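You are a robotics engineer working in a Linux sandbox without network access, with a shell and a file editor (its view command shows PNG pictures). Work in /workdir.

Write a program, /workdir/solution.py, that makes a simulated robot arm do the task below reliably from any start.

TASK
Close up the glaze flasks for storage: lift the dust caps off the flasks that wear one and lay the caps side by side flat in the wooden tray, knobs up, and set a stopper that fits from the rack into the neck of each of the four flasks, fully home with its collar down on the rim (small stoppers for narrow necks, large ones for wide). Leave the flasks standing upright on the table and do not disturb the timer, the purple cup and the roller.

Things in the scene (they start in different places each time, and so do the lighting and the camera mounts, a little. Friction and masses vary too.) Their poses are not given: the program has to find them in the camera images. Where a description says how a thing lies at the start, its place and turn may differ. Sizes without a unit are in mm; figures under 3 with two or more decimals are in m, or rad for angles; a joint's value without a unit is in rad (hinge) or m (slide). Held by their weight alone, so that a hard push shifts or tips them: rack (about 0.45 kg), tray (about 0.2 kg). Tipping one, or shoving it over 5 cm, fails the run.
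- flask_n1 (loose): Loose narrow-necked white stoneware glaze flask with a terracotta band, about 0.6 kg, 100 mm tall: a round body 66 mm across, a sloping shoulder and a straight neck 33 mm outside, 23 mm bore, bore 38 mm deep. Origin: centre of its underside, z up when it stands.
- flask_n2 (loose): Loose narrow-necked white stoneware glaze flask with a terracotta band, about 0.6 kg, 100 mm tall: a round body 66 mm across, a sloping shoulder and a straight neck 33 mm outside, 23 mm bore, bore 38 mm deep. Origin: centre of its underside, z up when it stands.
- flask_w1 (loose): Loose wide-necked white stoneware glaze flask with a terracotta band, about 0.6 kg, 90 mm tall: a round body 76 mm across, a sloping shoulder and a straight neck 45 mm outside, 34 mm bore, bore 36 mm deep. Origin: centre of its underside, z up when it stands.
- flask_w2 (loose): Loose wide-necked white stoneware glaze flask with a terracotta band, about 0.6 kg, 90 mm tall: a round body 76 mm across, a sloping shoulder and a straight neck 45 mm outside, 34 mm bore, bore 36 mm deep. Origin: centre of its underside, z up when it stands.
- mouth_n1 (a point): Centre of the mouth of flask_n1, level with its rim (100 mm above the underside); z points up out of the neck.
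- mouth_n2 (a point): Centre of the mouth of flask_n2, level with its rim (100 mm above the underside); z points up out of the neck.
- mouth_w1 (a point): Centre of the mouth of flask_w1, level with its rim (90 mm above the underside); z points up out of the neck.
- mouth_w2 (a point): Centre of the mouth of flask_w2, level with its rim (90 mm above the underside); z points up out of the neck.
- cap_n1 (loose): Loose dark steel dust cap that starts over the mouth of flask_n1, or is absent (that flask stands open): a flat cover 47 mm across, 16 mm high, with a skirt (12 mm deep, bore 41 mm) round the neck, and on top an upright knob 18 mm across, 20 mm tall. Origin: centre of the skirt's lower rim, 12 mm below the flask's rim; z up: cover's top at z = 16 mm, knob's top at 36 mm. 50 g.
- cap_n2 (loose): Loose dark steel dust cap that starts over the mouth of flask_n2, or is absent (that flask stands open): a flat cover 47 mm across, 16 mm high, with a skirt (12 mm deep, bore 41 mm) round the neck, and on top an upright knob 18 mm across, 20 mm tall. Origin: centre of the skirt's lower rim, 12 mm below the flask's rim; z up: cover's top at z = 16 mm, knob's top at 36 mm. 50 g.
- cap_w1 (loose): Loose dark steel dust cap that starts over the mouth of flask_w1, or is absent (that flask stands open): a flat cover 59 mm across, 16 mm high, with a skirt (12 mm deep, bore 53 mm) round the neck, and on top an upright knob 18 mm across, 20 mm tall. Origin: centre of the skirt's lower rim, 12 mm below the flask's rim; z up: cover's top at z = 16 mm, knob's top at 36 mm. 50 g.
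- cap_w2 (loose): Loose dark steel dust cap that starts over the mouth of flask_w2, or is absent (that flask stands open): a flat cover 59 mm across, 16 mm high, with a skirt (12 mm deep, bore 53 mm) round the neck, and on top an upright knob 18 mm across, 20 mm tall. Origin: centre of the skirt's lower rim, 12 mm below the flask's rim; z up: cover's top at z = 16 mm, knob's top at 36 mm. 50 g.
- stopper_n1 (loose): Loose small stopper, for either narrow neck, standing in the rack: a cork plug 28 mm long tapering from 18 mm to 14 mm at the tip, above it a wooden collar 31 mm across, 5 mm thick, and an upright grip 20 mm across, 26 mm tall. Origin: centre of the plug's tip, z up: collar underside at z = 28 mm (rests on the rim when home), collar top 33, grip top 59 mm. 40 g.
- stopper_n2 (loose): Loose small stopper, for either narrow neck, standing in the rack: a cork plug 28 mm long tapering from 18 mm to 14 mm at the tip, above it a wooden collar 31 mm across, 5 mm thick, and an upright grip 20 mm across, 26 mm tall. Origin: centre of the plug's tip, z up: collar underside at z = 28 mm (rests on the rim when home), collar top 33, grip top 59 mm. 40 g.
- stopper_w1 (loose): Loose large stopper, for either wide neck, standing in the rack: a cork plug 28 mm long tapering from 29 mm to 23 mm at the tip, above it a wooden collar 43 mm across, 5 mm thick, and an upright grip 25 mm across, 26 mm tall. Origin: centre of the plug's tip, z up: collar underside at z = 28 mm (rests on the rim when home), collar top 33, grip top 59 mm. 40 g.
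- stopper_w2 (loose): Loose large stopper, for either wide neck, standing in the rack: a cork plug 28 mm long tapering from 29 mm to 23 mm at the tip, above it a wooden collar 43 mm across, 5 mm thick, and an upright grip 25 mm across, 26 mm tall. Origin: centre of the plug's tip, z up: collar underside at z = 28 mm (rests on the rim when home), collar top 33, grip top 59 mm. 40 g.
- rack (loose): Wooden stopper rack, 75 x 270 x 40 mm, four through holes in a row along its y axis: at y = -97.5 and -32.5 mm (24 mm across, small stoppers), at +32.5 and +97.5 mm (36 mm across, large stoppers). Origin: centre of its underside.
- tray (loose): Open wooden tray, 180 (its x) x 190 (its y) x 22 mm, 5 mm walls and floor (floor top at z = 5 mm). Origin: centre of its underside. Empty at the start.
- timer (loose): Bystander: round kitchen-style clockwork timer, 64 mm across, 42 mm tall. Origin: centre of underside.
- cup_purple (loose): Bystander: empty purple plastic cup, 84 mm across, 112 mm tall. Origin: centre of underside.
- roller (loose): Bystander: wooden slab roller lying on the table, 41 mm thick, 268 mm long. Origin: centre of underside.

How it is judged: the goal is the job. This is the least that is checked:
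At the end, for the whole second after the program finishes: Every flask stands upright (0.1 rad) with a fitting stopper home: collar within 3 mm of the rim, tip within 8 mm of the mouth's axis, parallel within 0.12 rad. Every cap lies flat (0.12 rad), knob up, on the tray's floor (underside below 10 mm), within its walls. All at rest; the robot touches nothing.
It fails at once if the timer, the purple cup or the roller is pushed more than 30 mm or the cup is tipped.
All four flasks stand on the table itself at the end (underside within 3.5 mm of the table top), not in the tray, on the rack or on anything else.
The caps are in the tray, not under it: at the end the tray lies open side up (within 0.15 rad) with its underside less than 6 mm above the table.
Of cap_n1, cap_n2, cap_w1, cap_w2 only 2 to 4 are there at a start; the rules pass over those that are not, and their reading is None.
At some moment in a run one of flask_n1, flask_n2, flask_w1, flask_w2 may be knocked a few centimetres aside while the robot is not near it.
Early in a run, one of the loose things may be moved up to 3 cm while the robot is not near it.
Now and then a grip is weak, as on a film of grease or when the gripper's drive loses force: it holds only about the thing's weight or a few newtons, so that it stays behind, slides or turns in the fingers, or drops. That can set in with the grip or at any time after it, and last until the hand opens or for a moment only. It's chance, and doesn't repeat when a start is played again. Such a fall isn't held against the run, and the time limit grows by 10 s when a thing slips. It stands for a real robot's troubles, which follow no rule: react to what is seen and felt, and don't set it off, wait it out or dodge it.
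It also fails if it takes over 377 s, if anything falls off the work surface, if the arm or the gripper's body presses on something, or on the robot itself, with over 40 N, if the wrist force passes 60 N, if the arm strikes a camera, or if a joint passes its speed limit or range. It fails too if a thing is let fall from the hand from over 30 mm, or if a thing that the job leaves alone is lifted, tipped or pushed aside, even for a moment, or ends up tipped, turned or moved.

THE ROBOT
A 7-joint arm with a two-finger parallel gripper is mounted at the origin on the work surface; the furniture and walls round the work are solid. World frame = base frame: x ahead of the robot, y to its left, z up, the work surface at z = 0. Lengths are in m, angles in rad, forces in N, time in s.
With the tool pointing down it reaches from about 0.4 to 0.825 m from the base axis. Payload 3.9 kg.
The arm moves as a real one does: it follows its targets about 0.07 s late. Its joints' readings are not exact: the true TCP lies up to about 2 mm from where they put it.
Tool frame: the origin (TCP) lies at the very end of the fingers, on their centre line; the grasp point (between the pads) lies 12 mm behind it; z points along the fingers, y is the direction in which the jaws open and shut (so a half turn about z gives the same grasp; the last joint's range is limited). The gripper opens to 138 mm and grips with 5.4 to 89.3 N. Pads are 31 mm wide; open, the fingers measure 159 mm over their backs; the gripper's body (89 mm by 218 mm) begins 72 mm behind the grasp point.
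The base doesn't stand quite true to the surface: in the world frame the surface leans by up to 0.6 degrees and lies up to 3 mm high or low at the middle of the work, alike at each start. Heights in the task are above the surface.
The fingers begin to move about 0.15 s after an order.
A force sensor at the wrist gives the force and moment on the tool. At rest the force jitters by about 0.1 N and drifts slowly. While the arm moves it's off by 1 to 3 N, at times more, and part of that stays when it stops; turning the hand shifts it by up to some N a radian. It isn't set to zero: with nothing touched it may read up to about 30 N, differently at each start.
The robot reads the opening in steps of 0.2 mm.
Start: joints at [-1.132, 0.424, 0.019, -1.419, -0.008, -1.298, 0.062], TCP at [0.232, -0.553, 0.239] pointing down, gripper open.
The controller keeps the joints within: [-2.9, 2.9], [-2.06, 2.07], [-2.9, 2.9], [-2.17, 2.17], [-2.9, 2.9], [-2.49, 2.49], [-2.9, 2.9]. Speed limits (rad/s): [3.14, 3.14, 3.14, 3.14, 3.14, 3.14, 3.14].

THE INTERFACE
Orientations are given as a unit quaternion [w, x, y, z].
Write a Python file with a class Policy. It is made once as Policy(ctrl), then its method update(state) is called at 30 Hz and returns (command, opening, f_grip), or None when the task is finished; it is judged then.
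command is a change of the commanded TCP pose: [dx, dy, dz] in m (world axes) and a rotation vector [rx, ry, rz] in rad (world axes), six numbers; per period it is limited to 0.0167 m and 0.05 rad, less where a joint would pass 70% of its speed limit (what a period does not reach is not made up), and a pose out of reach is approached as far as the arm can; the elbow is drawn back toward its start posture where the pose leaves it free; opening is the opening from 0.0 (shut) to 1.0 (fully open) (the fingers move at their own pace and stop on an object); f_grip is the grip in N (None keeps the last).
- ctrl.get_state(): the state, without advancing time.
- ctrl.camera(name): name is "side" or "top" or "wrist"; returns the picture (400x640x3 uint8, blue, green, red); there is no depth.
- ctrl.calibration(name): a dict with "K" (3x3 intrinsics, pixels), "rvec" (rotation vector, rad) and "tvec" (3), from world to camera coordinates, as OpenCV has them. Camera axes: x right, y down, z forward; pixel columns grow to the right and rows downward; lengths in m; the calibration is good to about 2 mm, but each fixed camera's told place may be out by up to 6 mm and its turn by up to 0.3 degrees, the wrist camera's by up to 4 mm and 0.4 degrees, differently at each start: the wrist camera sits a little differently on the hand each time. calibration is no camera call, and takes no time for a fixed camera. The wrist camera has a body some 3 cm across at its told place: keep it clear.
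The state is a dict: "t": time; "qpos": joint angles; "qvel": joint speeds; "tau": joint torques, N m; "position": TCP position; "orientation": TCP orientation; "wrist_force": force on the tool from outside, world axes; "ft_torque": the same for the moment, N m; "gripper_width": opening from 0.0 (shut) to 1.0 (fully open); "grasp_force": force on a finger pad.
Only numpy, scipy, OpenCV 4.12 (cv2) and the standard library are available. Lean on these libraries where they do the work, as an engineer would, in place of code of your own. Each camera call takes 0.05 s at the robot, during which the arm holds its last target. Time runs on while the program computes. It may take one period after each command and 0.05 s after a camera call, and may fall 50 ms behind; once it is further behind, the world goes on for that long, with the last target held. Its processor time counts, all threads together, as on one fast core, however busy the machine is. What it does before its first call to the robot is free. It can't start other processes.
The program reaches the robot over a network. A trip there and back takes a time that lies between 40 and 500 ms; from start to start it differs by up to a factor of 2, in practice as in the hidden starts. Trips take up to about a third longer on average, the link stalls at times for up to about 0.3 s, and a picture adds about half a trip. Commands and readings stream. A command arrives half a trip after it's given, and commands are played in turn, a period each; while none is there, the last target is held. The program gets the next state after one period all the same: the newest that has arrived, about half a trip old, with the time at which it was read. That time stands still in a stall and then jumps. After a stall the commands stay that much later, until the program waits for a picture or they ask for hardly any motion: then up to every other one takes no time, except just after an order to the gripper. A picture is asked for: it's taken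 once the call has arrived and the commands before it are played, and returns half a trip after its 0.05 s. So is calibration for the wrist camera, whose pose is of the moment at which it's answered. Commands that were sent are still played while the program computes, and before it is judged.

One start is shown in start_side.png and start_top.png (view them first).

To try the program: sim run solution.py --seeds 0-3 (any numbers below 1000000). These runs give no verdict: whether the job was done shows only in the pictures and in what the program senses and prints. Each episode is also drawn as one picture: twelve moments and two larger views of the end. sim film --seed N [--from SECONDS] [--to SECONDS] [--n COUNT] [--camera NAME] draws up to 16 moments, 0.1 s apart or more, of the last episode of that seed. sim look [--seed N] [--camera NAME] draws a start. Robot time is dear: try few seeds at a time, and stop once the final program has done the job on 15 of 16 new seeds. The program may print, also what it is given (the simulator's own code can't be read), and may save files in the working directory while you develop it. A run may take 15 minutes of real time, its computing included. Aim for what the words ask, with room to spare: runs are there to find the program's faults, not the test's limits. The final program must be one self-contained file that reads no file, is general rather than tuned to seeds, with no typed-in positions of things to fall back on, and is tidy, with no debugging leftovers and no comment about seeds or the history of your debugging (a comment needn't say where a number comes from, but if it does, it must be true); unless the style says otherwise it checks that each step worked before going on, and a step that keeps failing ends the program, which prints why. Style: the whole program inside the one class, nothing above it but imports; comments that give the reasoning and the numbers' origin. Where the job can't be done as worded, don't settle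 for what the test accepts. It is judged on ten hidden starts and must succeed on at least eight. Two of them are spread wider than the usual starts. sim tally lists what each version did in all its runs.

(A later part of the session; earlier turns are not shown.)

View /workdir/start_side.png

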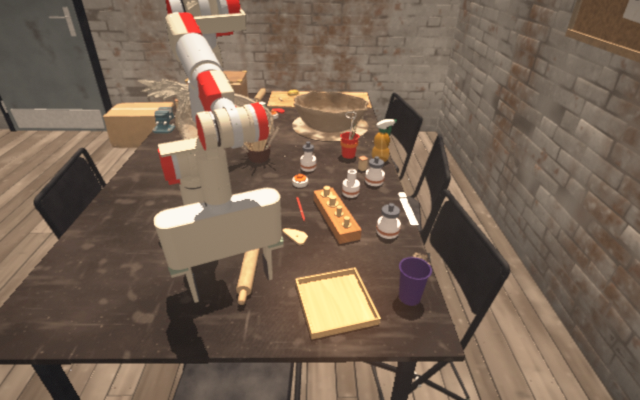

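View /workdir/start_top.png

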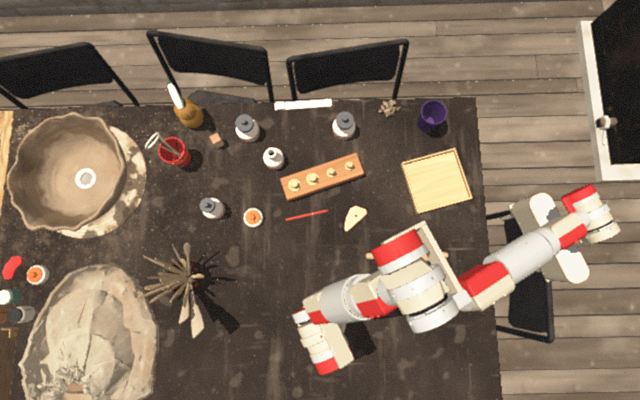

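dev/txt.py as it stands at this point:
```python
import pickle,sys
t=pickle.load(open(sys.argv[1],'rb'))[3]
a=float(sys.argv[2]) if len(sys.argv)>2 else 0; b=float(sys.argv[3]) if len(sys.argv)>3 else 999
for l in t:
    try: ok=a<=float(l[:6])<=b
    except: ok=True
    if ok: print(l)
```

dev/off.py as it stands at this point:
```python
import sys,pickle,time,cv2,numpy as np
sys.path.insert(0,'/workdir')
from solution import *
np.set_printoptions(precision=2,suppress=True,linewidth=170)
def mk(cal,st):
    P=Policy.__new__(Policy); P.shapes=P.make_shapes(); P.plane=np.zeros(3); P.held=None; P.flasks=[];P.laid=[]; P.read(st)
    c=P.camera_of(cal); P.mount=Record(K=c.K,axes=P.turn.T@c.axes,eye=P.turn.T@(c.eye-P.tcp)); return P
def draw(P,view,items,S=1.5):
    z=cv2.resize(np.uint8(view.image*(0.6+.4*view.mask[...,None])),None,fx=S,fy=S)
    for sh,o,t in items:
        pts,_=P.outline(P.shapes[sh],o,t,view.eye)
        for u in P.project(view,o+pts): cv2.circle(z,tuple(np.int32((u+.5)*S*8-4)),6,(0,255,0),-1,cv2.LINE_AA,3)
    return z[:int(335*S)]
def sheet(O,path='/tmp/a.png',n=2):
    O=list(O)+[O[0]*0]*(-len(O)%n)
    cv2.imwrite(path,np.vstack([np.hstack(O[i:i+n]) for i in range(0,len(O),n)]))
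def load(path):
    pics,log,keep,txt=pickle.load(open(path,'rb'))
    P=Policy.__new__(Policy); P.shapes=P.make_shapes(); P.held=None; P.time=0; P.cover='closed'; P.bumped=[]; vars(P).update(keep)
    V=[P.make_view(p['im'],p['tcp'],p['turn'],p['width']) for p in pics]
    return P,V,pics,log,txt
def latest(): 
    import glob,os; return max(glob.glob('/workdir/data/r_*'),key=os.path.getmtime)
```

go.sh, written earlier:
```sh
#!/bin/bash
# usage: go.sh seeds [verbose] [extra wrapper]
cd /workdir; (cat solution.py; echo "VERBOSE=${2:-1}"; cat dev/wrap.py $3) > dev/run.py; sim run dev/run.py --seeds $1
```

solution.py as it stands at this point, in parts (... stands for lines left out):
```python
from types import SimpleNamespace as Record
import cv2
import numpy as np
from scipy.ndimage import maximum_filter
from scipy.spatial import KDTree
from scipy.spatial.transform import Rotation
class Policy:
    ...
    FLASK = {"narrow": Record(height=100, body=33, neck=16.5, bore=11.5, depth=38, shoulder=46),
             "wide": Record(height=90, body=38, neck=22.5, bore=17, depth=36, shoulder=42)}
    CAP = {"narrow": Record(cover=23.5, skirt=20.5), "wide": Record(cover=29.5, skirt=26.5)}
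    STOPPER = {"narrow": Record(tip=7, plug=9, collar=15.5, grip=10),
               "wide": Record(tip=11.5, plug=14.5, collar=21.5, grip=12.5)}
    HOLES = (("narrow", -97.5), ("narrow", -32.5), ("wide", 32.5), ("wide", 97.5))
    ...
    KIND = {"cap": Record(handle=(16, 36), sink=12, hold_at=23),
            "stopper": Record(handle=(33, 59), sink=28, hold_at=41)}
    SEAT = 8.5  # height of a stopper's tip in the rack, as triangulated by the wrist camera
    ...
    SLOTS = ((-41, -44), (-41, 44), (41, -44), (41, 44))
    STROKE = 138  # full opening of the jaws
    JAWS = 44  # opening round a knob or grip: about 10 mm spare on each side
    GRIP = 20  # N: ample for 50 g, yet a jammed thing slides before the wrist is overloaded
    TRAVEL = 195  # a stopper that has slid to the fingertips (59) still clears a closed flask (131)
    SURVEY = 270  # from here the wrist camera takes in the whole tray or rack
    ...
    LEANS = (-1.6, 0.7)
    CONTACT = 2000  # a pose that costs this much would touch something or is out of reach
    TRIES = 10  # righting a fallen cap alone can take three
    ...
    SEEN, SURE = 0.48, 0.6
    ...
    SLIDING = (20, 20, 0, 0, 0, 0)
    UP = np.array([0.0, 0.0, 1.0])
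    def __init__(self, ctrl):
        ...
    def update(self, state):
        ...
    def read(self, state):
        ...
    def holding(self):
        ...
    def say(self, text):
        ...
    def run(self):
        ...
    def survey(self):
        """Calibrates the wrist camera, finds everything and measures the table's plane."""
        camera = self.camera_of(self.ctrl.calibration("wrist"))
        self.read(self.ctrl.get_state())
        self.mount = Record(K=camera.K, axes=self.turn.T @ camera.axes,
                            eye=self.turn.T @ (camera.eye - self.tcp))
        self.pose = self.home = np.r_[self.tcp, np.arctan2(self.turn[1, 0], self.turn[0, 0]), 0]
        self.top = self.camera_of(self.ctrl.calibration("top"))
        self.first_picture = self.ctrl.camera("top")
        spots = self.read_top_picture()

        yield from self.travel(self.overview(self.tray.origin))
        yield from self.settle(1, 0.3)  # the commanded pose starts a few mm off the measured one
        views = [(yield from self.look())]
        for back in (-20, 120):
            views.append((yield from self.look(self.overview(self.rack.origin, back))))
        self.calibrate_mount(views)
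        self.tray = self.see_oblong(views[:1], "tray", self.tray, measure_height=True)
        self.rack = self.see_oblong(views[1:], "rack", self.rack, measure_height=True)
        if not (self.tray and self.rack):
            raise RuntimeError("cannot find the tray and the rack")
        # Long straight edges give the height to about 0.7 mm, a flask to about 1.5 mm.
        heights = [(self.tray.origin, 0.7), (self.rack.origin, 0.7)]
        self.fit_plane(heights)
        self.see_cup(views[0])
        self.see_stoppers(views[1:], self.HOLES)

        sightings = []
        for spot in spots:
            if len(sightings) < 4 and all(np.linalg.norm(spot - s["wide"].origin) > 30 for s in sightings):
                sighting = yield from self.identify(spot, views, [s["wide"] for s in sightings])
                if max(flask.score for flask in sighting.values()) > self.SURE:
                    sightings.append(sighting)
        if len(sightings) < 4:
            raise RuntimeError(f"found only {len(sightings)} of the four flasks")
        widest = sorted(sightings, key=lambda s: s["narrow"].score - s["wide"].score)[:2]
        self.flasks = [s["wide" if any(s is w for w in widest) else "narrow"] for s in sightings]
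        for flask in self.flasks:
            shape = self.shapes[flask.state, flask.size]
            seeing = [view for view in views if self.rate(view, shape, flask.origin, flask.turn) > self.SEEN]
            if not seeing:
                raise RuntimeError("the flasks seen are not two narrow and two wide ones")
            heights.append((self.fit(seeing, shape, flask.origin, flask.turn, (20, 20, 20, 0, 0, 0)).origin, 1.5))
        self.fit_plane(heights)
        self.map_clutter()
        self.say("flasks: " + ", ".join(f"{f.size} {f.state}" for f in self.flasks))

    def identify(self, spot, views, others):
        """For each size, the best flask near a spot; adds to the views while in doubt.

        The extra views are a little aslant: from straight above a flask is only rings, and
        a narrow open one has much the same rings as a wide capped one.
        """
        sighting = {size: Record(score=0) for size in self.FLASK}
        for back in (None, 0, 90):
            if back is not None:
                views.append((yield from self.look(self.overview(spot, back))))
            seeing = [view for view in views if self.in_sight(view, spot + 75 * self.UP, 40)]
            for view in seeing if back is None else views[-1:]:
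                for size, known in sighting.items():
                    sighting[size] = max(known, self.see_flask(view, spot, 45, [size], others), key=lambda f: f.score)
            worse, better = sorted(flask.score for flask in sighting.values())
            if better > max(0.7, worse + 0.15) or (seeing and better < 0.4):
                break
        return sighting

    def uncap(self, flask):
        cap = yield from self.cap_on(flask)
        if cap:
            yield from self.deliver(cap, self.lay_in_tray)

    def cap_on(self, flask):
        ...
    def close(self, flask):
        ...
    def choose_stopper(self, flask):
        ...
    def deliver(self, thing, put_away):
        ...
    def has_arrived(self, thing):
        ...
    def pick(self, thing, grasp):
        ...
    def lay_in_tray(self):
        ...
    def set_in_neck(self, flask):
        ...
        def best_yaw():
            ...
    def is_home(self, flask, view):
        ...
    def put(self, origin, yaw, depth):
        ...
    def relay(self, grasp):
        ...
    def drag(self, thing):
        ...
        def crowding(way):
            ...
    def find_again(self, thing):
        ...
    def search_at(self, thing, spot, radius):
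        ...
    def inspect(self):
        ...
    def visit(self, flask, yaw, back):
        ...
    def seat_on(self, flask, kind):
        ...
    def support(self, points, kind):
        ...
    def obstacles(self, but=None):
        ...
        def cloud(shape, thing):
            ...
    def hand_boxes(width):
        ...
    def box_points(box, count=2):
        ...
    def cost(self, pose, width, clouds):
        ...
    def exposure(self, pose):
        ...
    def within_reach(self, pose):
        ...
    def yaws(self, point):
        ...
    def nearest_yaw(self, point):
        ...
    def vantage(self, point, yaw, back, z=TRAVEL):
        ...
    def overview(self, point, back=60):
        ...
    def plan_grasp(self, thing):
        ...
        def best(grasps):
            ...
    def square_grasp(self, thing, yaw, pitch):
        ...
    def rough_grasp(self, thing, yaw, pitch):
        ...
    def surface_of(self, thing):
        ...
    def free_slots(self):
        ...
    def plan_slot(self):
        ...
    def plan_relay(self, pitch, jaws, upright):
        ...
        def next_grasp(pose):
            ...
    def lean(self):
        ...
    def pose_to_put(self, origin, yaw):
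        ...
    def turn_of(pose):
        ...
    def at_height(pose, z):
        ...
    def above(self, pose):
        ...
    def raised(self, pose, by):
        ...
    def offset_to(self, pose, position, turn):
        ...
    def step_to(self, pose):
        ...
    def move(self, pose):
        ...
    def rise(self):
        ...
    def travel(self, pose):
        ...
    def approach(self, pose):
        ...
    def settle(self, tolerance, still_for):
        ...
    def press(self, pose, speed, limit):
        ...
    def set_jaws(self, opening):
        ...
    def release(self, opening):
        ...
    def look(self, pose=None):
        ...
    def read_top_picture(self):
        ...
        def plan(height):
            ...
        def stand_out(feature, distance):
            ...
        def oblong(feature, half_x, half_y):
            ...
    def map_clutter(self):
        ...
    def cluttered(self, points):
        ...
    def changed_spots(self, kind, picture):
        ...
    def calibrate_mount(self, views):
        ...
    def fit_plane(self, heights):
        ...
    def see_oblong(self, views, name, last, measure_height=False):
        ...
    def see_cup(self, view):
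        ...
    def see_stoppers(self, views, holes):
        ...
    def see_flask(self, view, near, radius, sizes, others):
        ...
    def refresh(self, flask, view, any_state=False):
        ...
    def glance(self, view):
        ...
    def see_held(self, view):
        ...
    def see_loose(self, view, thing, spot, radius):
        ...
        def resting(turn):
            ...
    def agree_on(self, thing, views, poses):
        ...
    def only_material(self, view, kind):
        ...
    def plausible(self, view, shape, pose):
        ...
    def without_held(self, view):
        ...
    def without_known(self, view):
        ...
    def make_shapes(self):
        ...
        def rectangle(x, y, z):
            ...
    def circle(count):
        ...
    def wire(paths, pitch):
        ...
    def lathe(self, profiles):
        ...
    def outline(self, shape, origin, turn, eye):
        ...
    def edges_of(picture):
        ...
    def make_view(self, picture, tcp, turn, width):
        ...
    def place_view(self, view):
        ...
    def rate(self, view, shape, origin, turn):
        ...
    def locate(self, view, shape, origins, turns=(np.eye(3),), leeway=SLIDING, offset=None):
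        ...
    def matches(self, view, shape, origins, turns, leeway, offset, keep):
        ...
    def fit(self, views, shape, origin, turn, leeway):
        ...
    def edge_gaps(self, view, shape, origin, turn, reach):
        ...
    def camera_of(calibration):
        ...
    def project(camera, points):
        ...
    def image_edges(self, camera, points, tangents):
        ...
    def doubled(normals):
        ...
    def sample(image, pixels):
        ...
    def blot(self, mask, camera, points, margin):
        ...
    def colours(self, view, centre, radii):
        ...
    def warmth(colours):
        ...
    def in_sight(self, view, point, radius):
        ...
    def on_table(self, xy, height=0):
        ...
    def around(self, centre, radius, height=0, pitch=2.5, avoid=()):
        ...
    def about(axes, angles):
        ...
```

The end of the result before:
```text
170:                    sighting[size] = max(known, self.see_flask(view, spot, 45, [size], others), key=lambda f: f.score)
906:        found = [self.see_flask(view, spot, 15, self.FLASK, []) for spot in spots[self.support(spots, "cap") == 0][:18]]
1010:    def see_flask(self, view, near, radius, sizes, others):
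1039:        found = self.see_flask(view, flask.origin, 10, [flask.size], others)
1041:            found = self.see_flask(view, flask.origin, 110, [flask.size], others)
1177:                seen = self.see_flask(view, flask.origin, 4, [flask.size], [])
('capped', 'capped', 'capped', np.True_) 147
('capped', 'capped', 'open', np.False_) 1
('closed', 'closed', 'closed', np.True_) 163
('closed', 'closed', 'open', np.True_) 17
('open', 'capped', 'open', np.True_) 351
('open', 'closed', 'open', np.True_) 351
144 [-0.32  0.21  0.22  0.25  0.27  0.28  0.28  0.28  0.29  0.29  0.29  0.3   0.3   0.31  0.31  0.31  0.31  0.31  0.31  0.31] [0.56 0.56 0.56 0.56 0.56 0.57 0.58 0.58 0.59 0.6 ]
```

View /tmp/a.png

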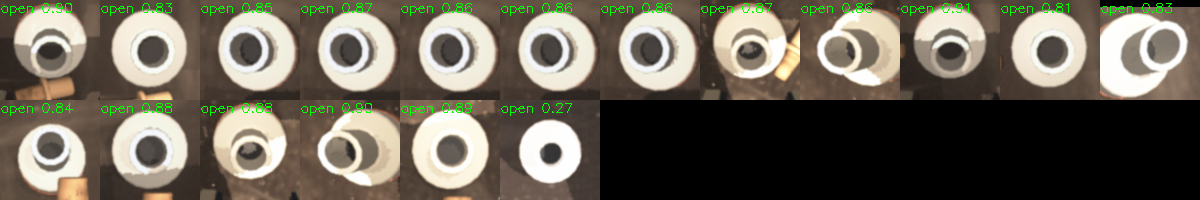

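```bash
cd /workdir && python3 - <<'E'
s=open('solution.py').read()
def rep(a,b,n=1):
    global s
    assert s.count(a)==n,(a,s.count(a)); s=s.replace(a,b)
def span(a,b): return s[s.index(a):s.index(b,s.index(a))]
rep(span("        sightings = []\n",'''        self.fit_plane(heights)
        self.map_clutter()'''),'''        # The wider second search is for a flask that has been knocked since the top picture.
        for spot, radius in [(spot, 45) for spot in spots[:6]] + [(spot, 110) for spot in spots]:
            if len(self.flasks) == 4 or any(np.linalg.norm(spot - f.origin) < 40 for f in self.flasks):
                continue
            flask = yield from self.identify(spot, radius, views)
            if flask.score > self.SURE:
                self.flasks.append(flask)
                shape = self.shapes[flask.state, flask.size]
                seeing = [v for v in views if self.rate(v, shape, flask.origin, flask.turn) > self.SEEN]
                pose = self.fit(seeing, shape, flask.origin, flask.turn, (20, 20, 20, 0, 0, 0))
                heights.append((pose.origin, 1.5))
        if len(self.flasks) < 4:
            raise RuntimeError(f"found only {len(self.flasks)} of the four flasks")
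''')
rep(span("    def identify(self, spot","    def uncap(self, flask):"),'''    def identify(self, spot, radius, views):
        """The likeliest flask near a spot; adds to the views until there is no doubt.

        The right size scores about 0.8, the wrong one up to 0.6. The extra views are a little
        aslant: from straight above a flask is only rings, which tell the sizes apart poorly.
        """
        sizes = [size for size in self.FLASK if sum(f.size == size for f in self.flasks) < 2]
        seeing = [view for view in views if self.in_sight(view, spot + 75 * self.UP, 40)]
        found = [self.see_flask(view, spot, radius, sizes, self.flasks) for view in seeing]
        for back in (0, 90):
            if found and not 0.4 < max(flask.score for flask in found) < 0.72:
                break
            views.append((yield from self.look(self.overview(spot, back))))
            found.append(self.see_flask(views[-1], spot, radius, sizes, self.flasks))
        return max(found, key=lambda flask: flask.score)

''')
open('solution.py','w').write(s)
E
cat > dev/sv.py <<'E'

_S=Policy
class Policy(_S):
    def run(s):
        yield from s.survey()
        print('   ',[(f.origin[:2].round().tolist(),round(float(f.score),2)) for f in s.flasks],[round(float(x.score),2) for x in s.stoppers],s.plane.round(4))
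E
time dev/go.sh 204,300-314 1 dev/sv.py | grep -v -E "peaks|printed|drawn"
```

```text
seed 204: ran (23.11 s, 2.83 s of it while the program computed)
    data/r_22306406.pkl
      21.1 [4] flasks: narrow open, wide capped, narrow capped, wide capped
        [([600.0, 129.0], 0.79), ([566.0, -112.0], 0.82), ([413.0, 363.0], 0.81), ([682.0, -54.0], 0.81)] [0.67, 0.79, 0.76, 0.8] [ 0.872  -0.0041  0.0011]
seed 300: ran (22.45 s, 3.0 s of it while the program computed)
    data/r_22306260.pkl
      20.6 [3] flasks: narrow open, wide capped, narrow capped, wide capped
        [([539.0, 130.0], 0.85), ([509.0, 232.0], 0.85), ([663.0, 239.0], 0.82), ([572.0, -198.0], 0.88)] [0.75, 0.78, 0.77, 0.82] [-4.1982e+00  1.3000e-03 -2.0000e-03]
seed 301: ran (18.85 s, 2.07 s of it while the program computed)
    data/r_22306450.pkl
      16.8 [3] flasks: narrow capped, wide capped, wide capped, narrow capped
        [([618.0, 84.0], 0.83), ([401.0, 236.0], 0.78), ([569.0, -8.0], 0.82), ([617.0, 214.0], 0.83)] [0.68, 0.79, 0.73, 0.74] [-1.2124 -0.0034 -0.0021]
seed 302: ran (21.74 s, 3.59 s of it while the program computed)
    data/r_22306359.pkl
      19.7 [3] flasks: narrow capped, wide open, narrow open, wide capped
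        [([546.0, 82.0], 0.81), ([657.0, 222.0], 0.87), ([643.0, -30.0], 0.88), ([548.0, 265.0], 0.83)] [0.77, 0.75, 0.82, 0.81] [ 6.913e-01 -6.200e-03  1.000e-04]
seed 303: ran (24.65 s, 2.64 s of it while the program computed)
    data/r_22310128.pkl
      22.9 [4] flasks: wide open, narrow capped, narrow capped, wide capped
        [([358.0, 397.0], 0.83), ([574.0, 46.0], 0.85), ([644.0, 120.0], 0.82), ([607.0, -128.0], 0.81)] [0.75, 0.75, 0.81, 0.78] [-4.6063e+00  2.2000e-03 -4.0000e-03]
seed 304: ran (23.67 s, 2.77 s of it while the program computed)
    data/r_22310438.pkl
      21.2 [3] flasks: narrow capped, narrow capped, wide capped, wide capped
        [([552.0, -109.0], 0.76), ([528.0, 193.0], 0.83), ([368.0, 299.0], 0.78), ([648.0, 4.0], 0.85)] [0.58, 0.68, 0.8, 0.8] [-4.5387e+00  3.5000e-03 -3.3000e-03]
seed 305: ran (28.89 s, 2.62 s of it while the program computed)
    data/r_22310405.pkl
      26.9 [5] flasks: narrow capped, narrow capped, wide capped, wide capped
        [([661.0, -159.0], 0.8), ([401.0, 366.0], 0.82), ([647.0, 133.0], 0.84), ([608.0, 234.0], 0.84)] [0.71, 0.73, 0.79, 0.85] [-0.1632 -0.0054  0.0022]
seed 306: ran (26.28 s, 2.88 s of it while the program computed)
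    data/r_22310655.pkl
      24.2 [4] flasks: narrow capped, wide capped, narrow capped, wide capped
        [([607.0, 194.0], 0.81), ([370.0, 290.0], 0.77), ([632.0, -182.0], 0.8), ([653.0, -26.0], 0.84)] [0.77, 0.73, 0.81, 0.81] [ 2.0289 -0.0054  0.0066]
seed 307: ran (19.39 s, 2.51 s of it while the program computed)
    data/r_22315171.pkl
      17.4 [3] flasks: narrow capped, wide capped, narrow capped, wide capped
        [([433.0, 309.0], 0.85), ([628.0, -11.0], 0.87), ([605.0, 251.0], 0.84), ([683.0, -145.0], 0.84)] [0.64, 0.78, 0.84, 0.85] [ 1.0019e+00 -5.4000e-03 -1.0000e-03]
seed 308: ran (17.77 s, 2.78 s of it while the program computed)
    data/r_22315530.pkl
      15.0 [2] flasks: narrow capped, wide open, narrow capped, wide capped
        [([441.0, 178.0], 0.84), ([710.0, -115.0], 0.88), ([598.0, 98.0], 0.83), ([669.0, 19.0], 0.83)] [0.67, 0.67, 0.8, 0.81] [-3.785e+00  7.000e-04 -1.600e-03]
seed 309: ran (27.96 s, 2.81 s of it while the program computed)
    data/r_22315684.pkl
      26.1 [5] flasks: narrow capped, narrow capped, wide capped, wide capped
        [([485.0, 398.0], 0.79), ([579.0, -214.0], 0.78), ([624.0, 256.0], 0.81), ([648.0, 102.0], 0.8)] [0.76, 0.74, 0.78, 0.8] [ 0.793  -0.0064  0.001 ]
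seed 310: ran (23.32 s, 2.89 s of it while the program computed)
    data/r_22316123.pkl
      21.4 [4] flasks: narrow capped, wide capped, narrow capped, wide capped
        [([480.0, 314.0], 0.81), ([569.0, -139.0], 0.89), ([590.0, 236.0], 0.85), ([686.0, -93.0], 0.87)] [0.65, 0.71, 0.78, 0.73] [-2.3119e+00 -1.8000e-03 -8.0000e-04]
seed 311: ran (23.47 s, 2.9 s of it while the program computed)
    data/r_22318989.pkl
      21.5 [4] flasks: wide open, narrow open, wide capped, narrow capped
        [([565.0, -218.0], 0.85), ([526.0, 158.0], 0.85), ([534.0, 298.0], 0.84), ([668.0, 1.0], 0.82)] [0.7, 0.68, 0.77, 0.81] [-2.5134e+00 -1.9000e-03 -3.4000e-03]
seed 312: ran (19.14 s, 3.02 s of it while the program computed)
    data/r_22318837.pkl
      17.3 [3] flasks: wide open, narrow capped, narrow capped, wide capped
        [([400.0, 224.0], 0.88), ([568.0, -15.0], 0.83), ([613.0, 105.0], 0.82), ([529.0, 213.0], 0.83)] [0.78, 0.8, 0.8, 0.8] [-3.6548e+00 -1.0000e-04 -1.5000e-03]
seed 313: ran (24.1 s, 2.58 s of it while the program computed)
    data/r_22320639.pkl
      22.4 [4] flasks: narrow capped, wide capped, narrow capped, wide capped
        [([367.0, 326.0], 0.82), ([511.0, -125.0], 0.82), ([567.0, 261.0], 0.84), ([628.0, -65.0], 0.85)] [0.69, 0.74, 0.75, 0.77] [-1.5318 -0.0034 -0.0016]
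seed 314: ran (26.35 s, 3.32 s of it while the program computed)
    data/r_22321376.pkl
      24.3 [4] flasks: narrow capped, narrow capped, wide capped, wide capped
        [([456.0, 211.0], 0.78), ([596.0, 14.0], 0.84), ([576.0, -241.0], 0.78), ([592.0, 167.0], 0.83)] [0.64, 0.68, 0.79, 0.82] [-3.1468e+00 -7.0000e-04 -3.5000e-03]
16 run

real	4m0.249s
user	0m0.041s
sys	0m0.008s
```

```bash
cd /workdir && rm -f data/r_*; awk 'length>120{print FILENAME": "FNR}' solution.py; md5sum solution.py; time sim run solution.py --seeds 400-407 | grep -v "in its place$"
```

```text
c8b857f26a0b8448cdb52a0fc2f7f59d  solution.py
seed 400: ran (216.23 s, 5.05 s of it while the program computed)
  peaks (forces smoothed over 0.04 s; joint_speed as a share of its limit): {'wrist_N': 11.24, 'joint_speed': 0.5}
  printed:
      24.5 s  flasks: narrow open, narrow capped, wide capped, wide capped
     187.8 s  a narrow flask has been moved
     214.8 s  done: 3 caps lie in the tray and all four flasks are stoppered
seed 401: ran (246.06 s, 4.77 s of it while the program computed)
  peaks (forces smoothed over 0.04 s; joint_speed as a share of its limit): {'wrist_N': 17.2, 'joint_speed': 0.39}
  printed:
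      24.1 s  flasks: narrow capped, wide capped, narrow capped, wide capped
     244.6 s  done: 4 caps lie in the tray and all four flasks are stoppered
seed 402: ran (235.31 s, 4.17 s of it while the program computed)
  peaks (forces smoothed over 0.04 s; joint_speed as a share of its limit): {'wrist_N': 10.62, 'joint_speed': 0.37}
  printed:
      22.6 s  flasks: narrow capped, wide capped, wide capped, narrow capped
     233.9 s  done: 4 caps lie in the tray and all four flasks are stoppered
seed 403: ran (172.77 s, 6.17 s of it while the program computed)
  peaks (forces smoothed over 0.04 s; joint_speed as a share of its limit): {'wrist_N': 12.88, 'joint_speed': 0.53}
  printed:
      20.6 s  flasks: wide capped, narrow open, wide capped, narrow open
     135.0 s  the narrow stopper is not yet in its place: looking for it
     139.3 s  found it, tilted by 0 degrees
     139.3 s  the narrow stopper is in its place after all
     171.2 s  giving up: lost sight of a wide flask
seed 404: ran (217.72 s, 4.89 s of it while the program computed)
  peaks (forces smoothed over 0.04 s; joint_speed as a share of its limit): {'wrist_N': 15.57, 'joint_speed': 0.56}
  printed:
      28.1 s  flasks: wide open, narrow capped, wide capped, narrow open
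     135.9 s  a narrow flask has been moved
     216.3 s  done: 2 caps lie in the tray and all four flasks are stoppered
seed 405: ran (248.09 s, 4.58 s of it while the program computed)
  peaks (forces smoothed over 0.04 s; joint_speed as a share of its limit): {'wrist_N': 20.03, 'joint_speed': 0.59}
  printed:
      21.7 s  flasks: narrow capped, wide capped, narrow capped, wide capped
     107.0 s  a wide flask has been moved
     246.6 s  done: 4 caps lie in the tray and all four flasks are stoppered
seed 406: ran (225.66 s, 6.89 s of it while the program computed)
  peaks (forces smoothed over 0.04 s; joint_speed as a share of its limit): {'wrist_N': 13.16, 'joint_speed': 0.46}
  printed:
      20.4 s  flasks: narrow capped, narrow capped, wide capped, wide capped
      93.7 s  a wide flask has been moved
     190.1 s  the narrow stopper is not yet in its place: looking for it
     195.0 s  found it, tilted by 0 degrees
     224.2 s  done: 4 caps lie in the tray and all four flasks are stoppered
seed 407: ran (185.84 s, 4.49 s of it while the program computed)
  peaks (forces smoothed over 0.04 s; joint_speed as a share of its limit): {'wrist_N': 14.75, 'joint_speed': 0.51}
  printed:
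      18.8 s  flasks: wide open, narrow capped, wide capped, narrow capped
      44.4 s  a wide flask has been moved
     184.5 s  done: 3 caps lie in the tray and all four flasks are stoppered
seed 400 drawn, picture: /workdir/pics/film_61_400.png
seed 401 drawn, picture: /workdir/pics/film_61_401.png
seed 402 drawn, picture: /workdir/pics/film_61_402.png
seed 403 drawn, picture: /workdir/pics/film_61_403.png
seed 404 drawn, picture: /workdir/pics/film_61_404.png
seed 405 drawn, picture: /workdir/pics/film_61_405.png
seed 406 drawn, picture: /workdir/pics/film_61_406.png
seed 407 drawn, picture: /workdir/pics/film_61_407.png
8 run

real	14m7.100s
user	0m0.025s
sys	0m0.012s
```

```bash
cd /workdir && sim film --seed 403 --from 128 --to 172 --n 16 --camera wrist; sim film --seed 406 --from 178 --to 198 --n 12 --camera wrist; sim tally | tail -3
```

View /workdir/pics/film_61_403.png

```text
picture: /workdir/pics/part_12_403.png
picture: /workdir/pics/part_13_406.png
version 14, dev/run.py: 2 runs, on seeds 203-204; peak wrist force 16 N, highest fall 0 mm, largest shift of a thing to be left alone 0 mm
version 15, dev/run.py: 16 runs, on seeds 204,300-314; peak wrist force 12 N, highest fall 0 mm, largest shift of a thing to be left alone 0 mm
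version 16, solution.py as it stands: 8 runs, on seeds 400-407; peak wrist force 20 N, highest fall 0 mm, largest shift of a thing to be left alone 2 mm
```

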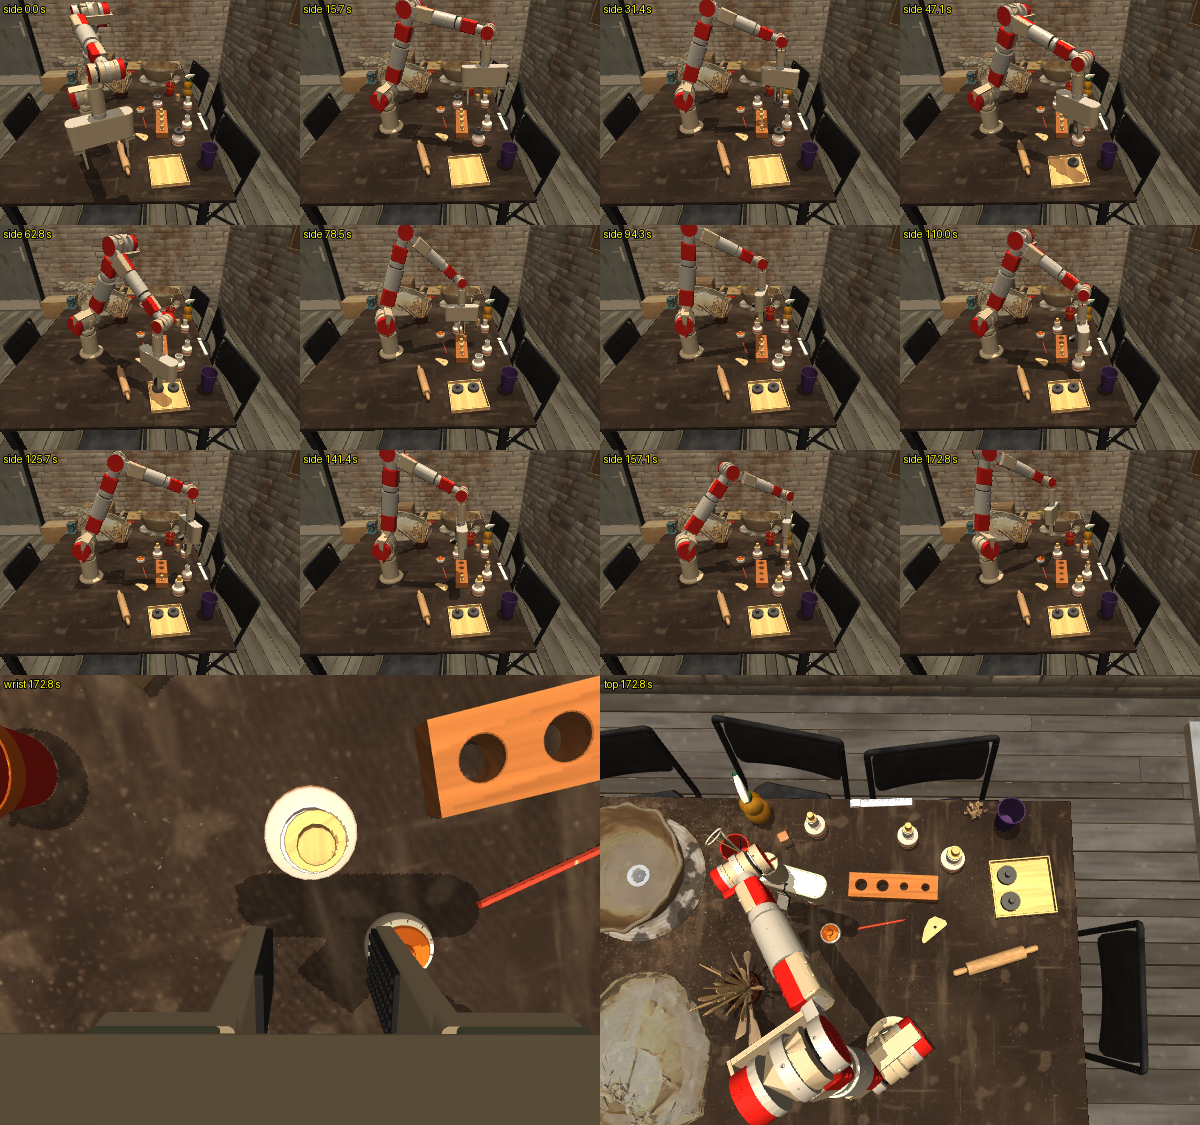

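```bash
cd /workdir && dev/go.sh 403 0 | tail -5; mv data/r_*.pkl data/h403.pkl; python3 dev/txt.py data/h403.pkl 60 400 | grep -E "flask|is_home|not yet|agree"
```

View /workdir/pics/part_12_403.png

View /workdir/pics/part_13_406.png

```text
  printed:
    data/r_22418172.pkl
     203.2 [46] done: 2 caps lie in the tray and all four flasks are stoppered
seed 403 drawn, picture: /workdir/pics/film_62_403.png
1 run
  84.8 [17]    . flask r10 wide open [445.5 246.8  -2.9] d [ 0.  -0.4] 0.85
  95.1 [19]    . flask r10 wide closed [445.5 246.5  -2.9] d [-0.  -0.3] 0.77
  95.1 [19]    . is_home [446.1 244.9  59.1] d [ 0.6 -1.6] ax [0. 0. 1.] 0.78
 107.6 [22]    . flask r10 wide open [ 553.2 -174.7   -3. ] d [0.9 0.4] 0.85
 117.7 [24]    . flask r10 wide closed [ 553.3 -174.7   -3. ] d [0.1 0. ] 0.75
 117.7 [24]    . is_home [ 554.8 -175.    59. ] d [ 1.5 -0.3] ax [0. 0. 1.] 0.75
 127.8 [27]    . flask r10 narrow open [623.7 -35.6  -3.1] d [ 0.8 -0.1] 0.89
 138.0 [29]    . flask r10 narrow open [623.7 -35.7  -3.1] d [ 0. -0.] 0.78
 138.0 [29]    . is_home [625.7 -35.6  68.9] d [2.  0.1] ax [0. 0. 1.] 0.75
 138.0 [29] the narrow stopper is not yet in its place: looking for it
 139.2 [30]    . flask r4 narrow closed [624.1 -35.5  -3.1] d [0.4 0.1] 0.74
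 142.5 [31]    . flask r4 narrow closed [624.4 -34.8  -3.1] d [0.6 0.8] 0.78
 142.5 [31]    . agree (array([625.7, -36.9,  69.3]), array([0.  , 0.05, 1.  ]), 0.8)
 157.0 [33]    . flask r10 narrow open [623.7 -35.7  -3.1] d [-0. -0.] 0.82
 166.7 [35]    . flask r10 narrow closed [623.9 -35.7  -3.1] d [0.1 0. ] 0.73
 166.7 [35]    . is_home [624.7 -35.9  68.9] d [ 0.8 -0.2] ax [0. 0. 1.] 0.72
 178.3 [38]    . flask r10 narrow open [654.  252.1  -3.1] d [1.1 1.3] 0.90
 190.8 [40]    . flask r10 narrow closed [653.8 252.2  -3.1] d [-0.3  0.1] 0.77
 190.8 [40]    . is_home [656.1 251.6  68.9] d [ 2.4 -0.6] ax [0. 0. 1.] 0.76
 192.4 [41]    . flask r10 narrow closed [654.2 252.6  -3.1] d [0.5 0.4] 0.71
 194.4 [42]    . flask r10 wide closed [446.4 246.6  -2.9] d [0.9 0.1] 0.54
 194.4 [42]    . flask r110 wide closed [446.4 246.6  -2.9] d [0.9 0.1] 0.54
 195.6 [43]    . flask r10 wide closed [446.4 246.6  -2.9] d [1.  0.1] 0.55
 195.6 [43]    . flask r110 wide closed [446.4 246.6  -2.9] d [1.  0.1] 0.55
 197.6 [44]    . flask r10 wide closed [446.9 247.4  -2.9] d [1.4 0.9] 0.49
 197.6 [44]    . flask r110 wide closed [446.9 247.4  -2.9] d [1.4 0.9] 0.49
 200.0 [45]    . flask r10 wide closed [446.5 246.5  -2.9] d [1.  0.1] 0.55
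 203.2 [46]    . flask r10 narrow closed [624.  -36.1  -3.1] d [ 0.2 -0.4] 0.81
 203.2 [46]    . flask r10 wide closed [ 555.  -174.5   -3. ] d [1.6 0.2] 0.71
 203.2 [46] done: 2 caps lie in the tray and all four flasks are stoppered
```

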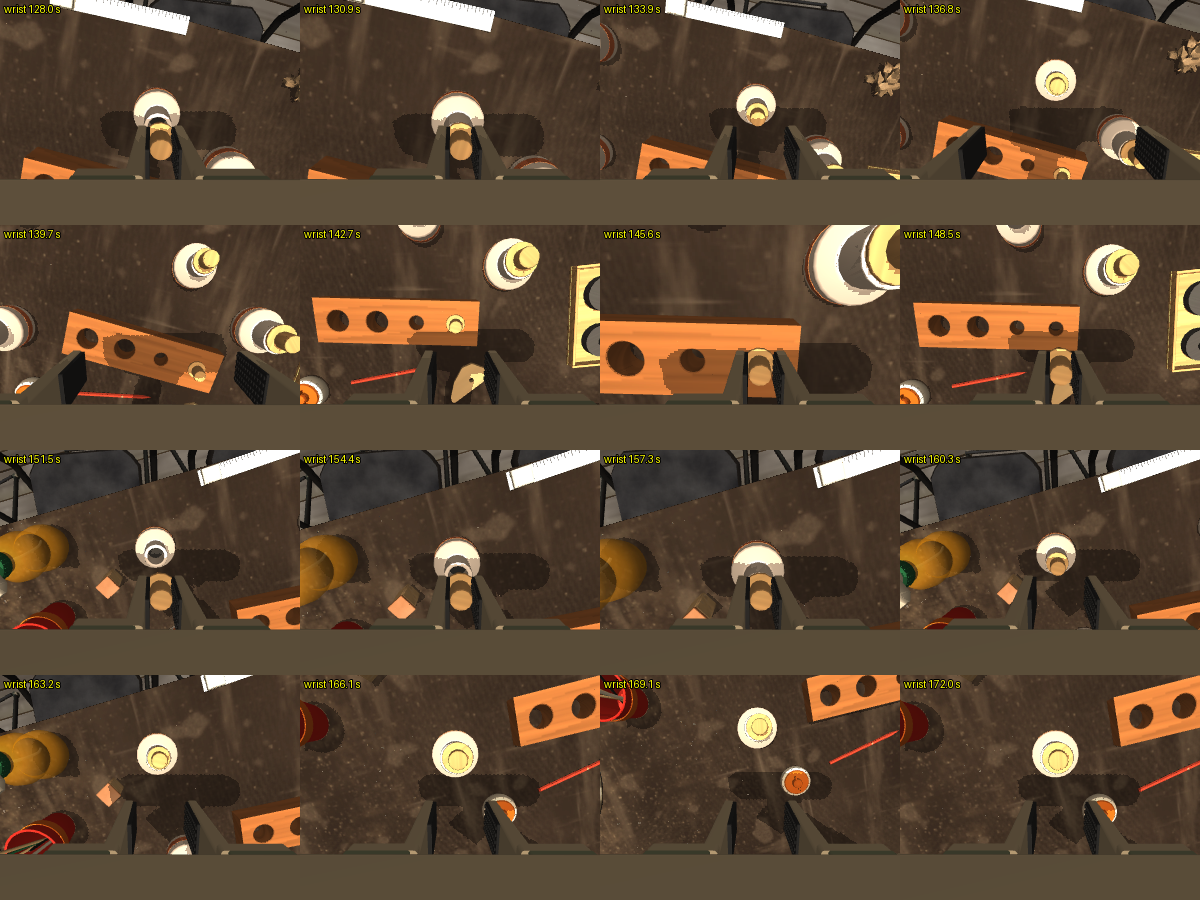

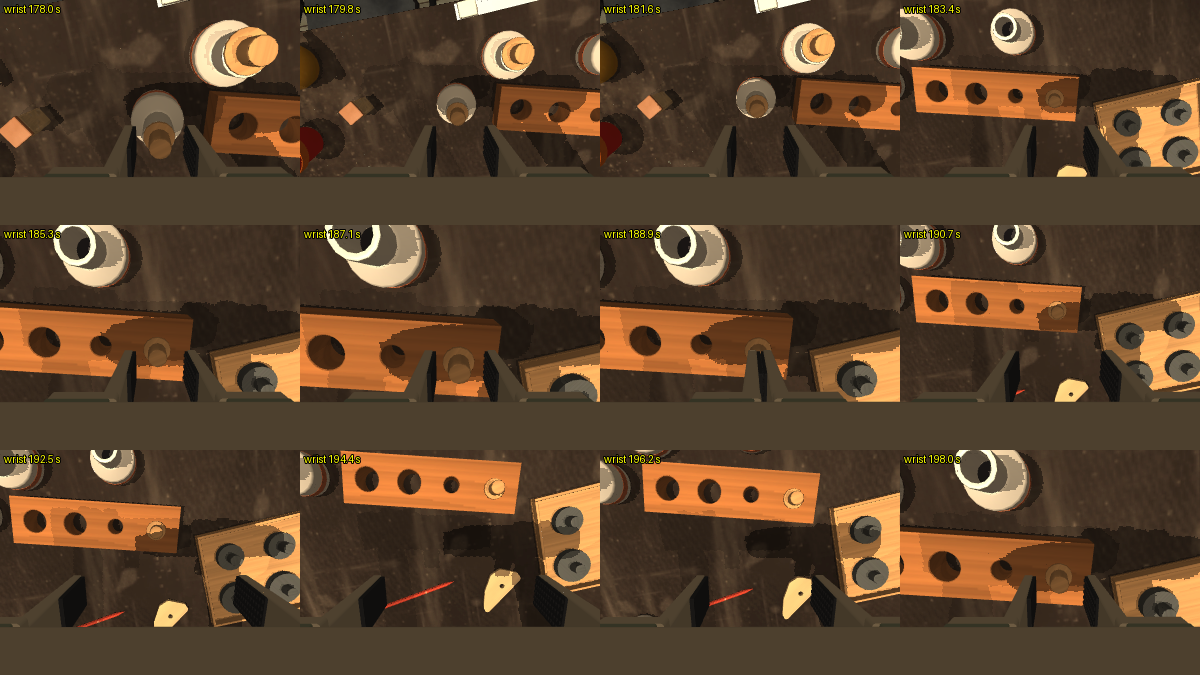

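```bash
cd /workdir && cat > dev/t_403.py <<'E'
import sys; sys.path.insert(0,'dev')
from off import *
P,V,pics,log,txt=load('data/h403.pkl')
O=[]
for i,o,size in((29,[623.7,-35.7,-3.1],'narrow'),(42,[446.4,246.6,-2.9],'wide'),(35,[623.7,-35.7,-3.1],'narrow')):
    v=V[i]; o=np.array(o); f=P.FLASK[size]
    m=P.colours(v,o+f.height*P.UP,f.bore*np.array([.2,.5,.8])); print(np.median(P.warmth(v.image[360:395,200:440])),np.sort(P.warmth(m)),np.sort(m[:,2]).round())
    x,y=np.int32(P.project(v,o+90*P.UP)); O.append(cv2.resize(np.uint8(v.image[y-70:y+70,x-70:x+70]),None,fx=3,fy=3))
    O.append(draw(P,v,[(('closed',size),o,np.eye(3))],3)[3*(y-70):3*(y+70),3*(x-70):3*(x+70)])
sheet(O,n=4)
E
python3 dev/t_403.py
```

View /tmp/a.png

```text
0.26374102 [0.24 0.25 0.26 0.27 0.27 0.27 0.28 0.28 0.28 0.28 0.28 0.28 0.29 0.29 0.29 0.29 0.29 0.29 0.29 0.29 0.3  0.3  0.3  0.3  0.3  0.3  0.3  0.31 0.31 0.31 0.32 0.36 0.38
 0.41 0.42 0.42 0.43 0.44 0.46 0.46 0.49 0.53 0.53 0.54 0.54 0.54 0.56 0.56] [114. 122. 123. 133. 139. 144. 151. 154. 155. 159. 163. 165. 193. 195. 211. 235. 237. 244. 244. 244. 244. 244. 244. 244. 244. 244. 244. 244. 244. 244. 244. 244. 245.
 245. 245. 245. 245. 245. 245. 245. 245. 245. 245. 245. 245. 245. 245. 245.]
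0.25920418 [0.04 0.05 0.05 0.05 0.06 0.06 0.06 0.06 0.06 0.06 0.06 0.07 0.07 0.07 0.07 0.07 0.07 0.07 0.07 0.07 0.07 0.07 0.07 0.07 0.07 0.07 0.08 0.08 0.08 0.08 0.08 0.08 0.08
 0.08 0.09 0.1  0.1  0.1  0.11 0.11 0.13 0.14 0.16 0.17 0.18 0.21 0.24 0.4 ] [246. 247. 247. 247. 251. 252. 254. 254. 255. 255. 255. 255. 255. 255. 255. 255. 255. 255. 255. 255. 255. 255. 255. 255. 255. 255. 255. 255. 255. 255. 255. 255. 255.
 255. 255. 255. 255. 255. 255. 255. 255. 255. 255. 255. 255. 255. 255. 255.]
0.26812056 [0.07 0.07 0.07 0.07 0.07 0.07 0.08 0.08 0.08 0.08 0.08 0.08 0.08 0.08 0.08 0.08 0.08 0.08 0.09 0.09 0.09 0.09 0.09 0.1  0.11 0.12 0.12 0.13 0.15 0.16 0.16 0.18 0.18
 0.19 0.2  0.2  0.23 0.26 0.35 0.4  0.41 0.51 0.53 0.55 0.55 0.56 0.56 0.57] [161. 162. 163. 164. 170. 171. 191. 211. 225. 227. 238. 239. 243. 247. 249. 250. 250. 251. 252. 252. 252. 254. 254. 255. 255. 255. 255. 255. 255. 255. 255. 255. 255.
 255. 255. 255. 255. 255. 255. 255. 255. 255. 255. 255. 255. 255. 255. 255.]
```

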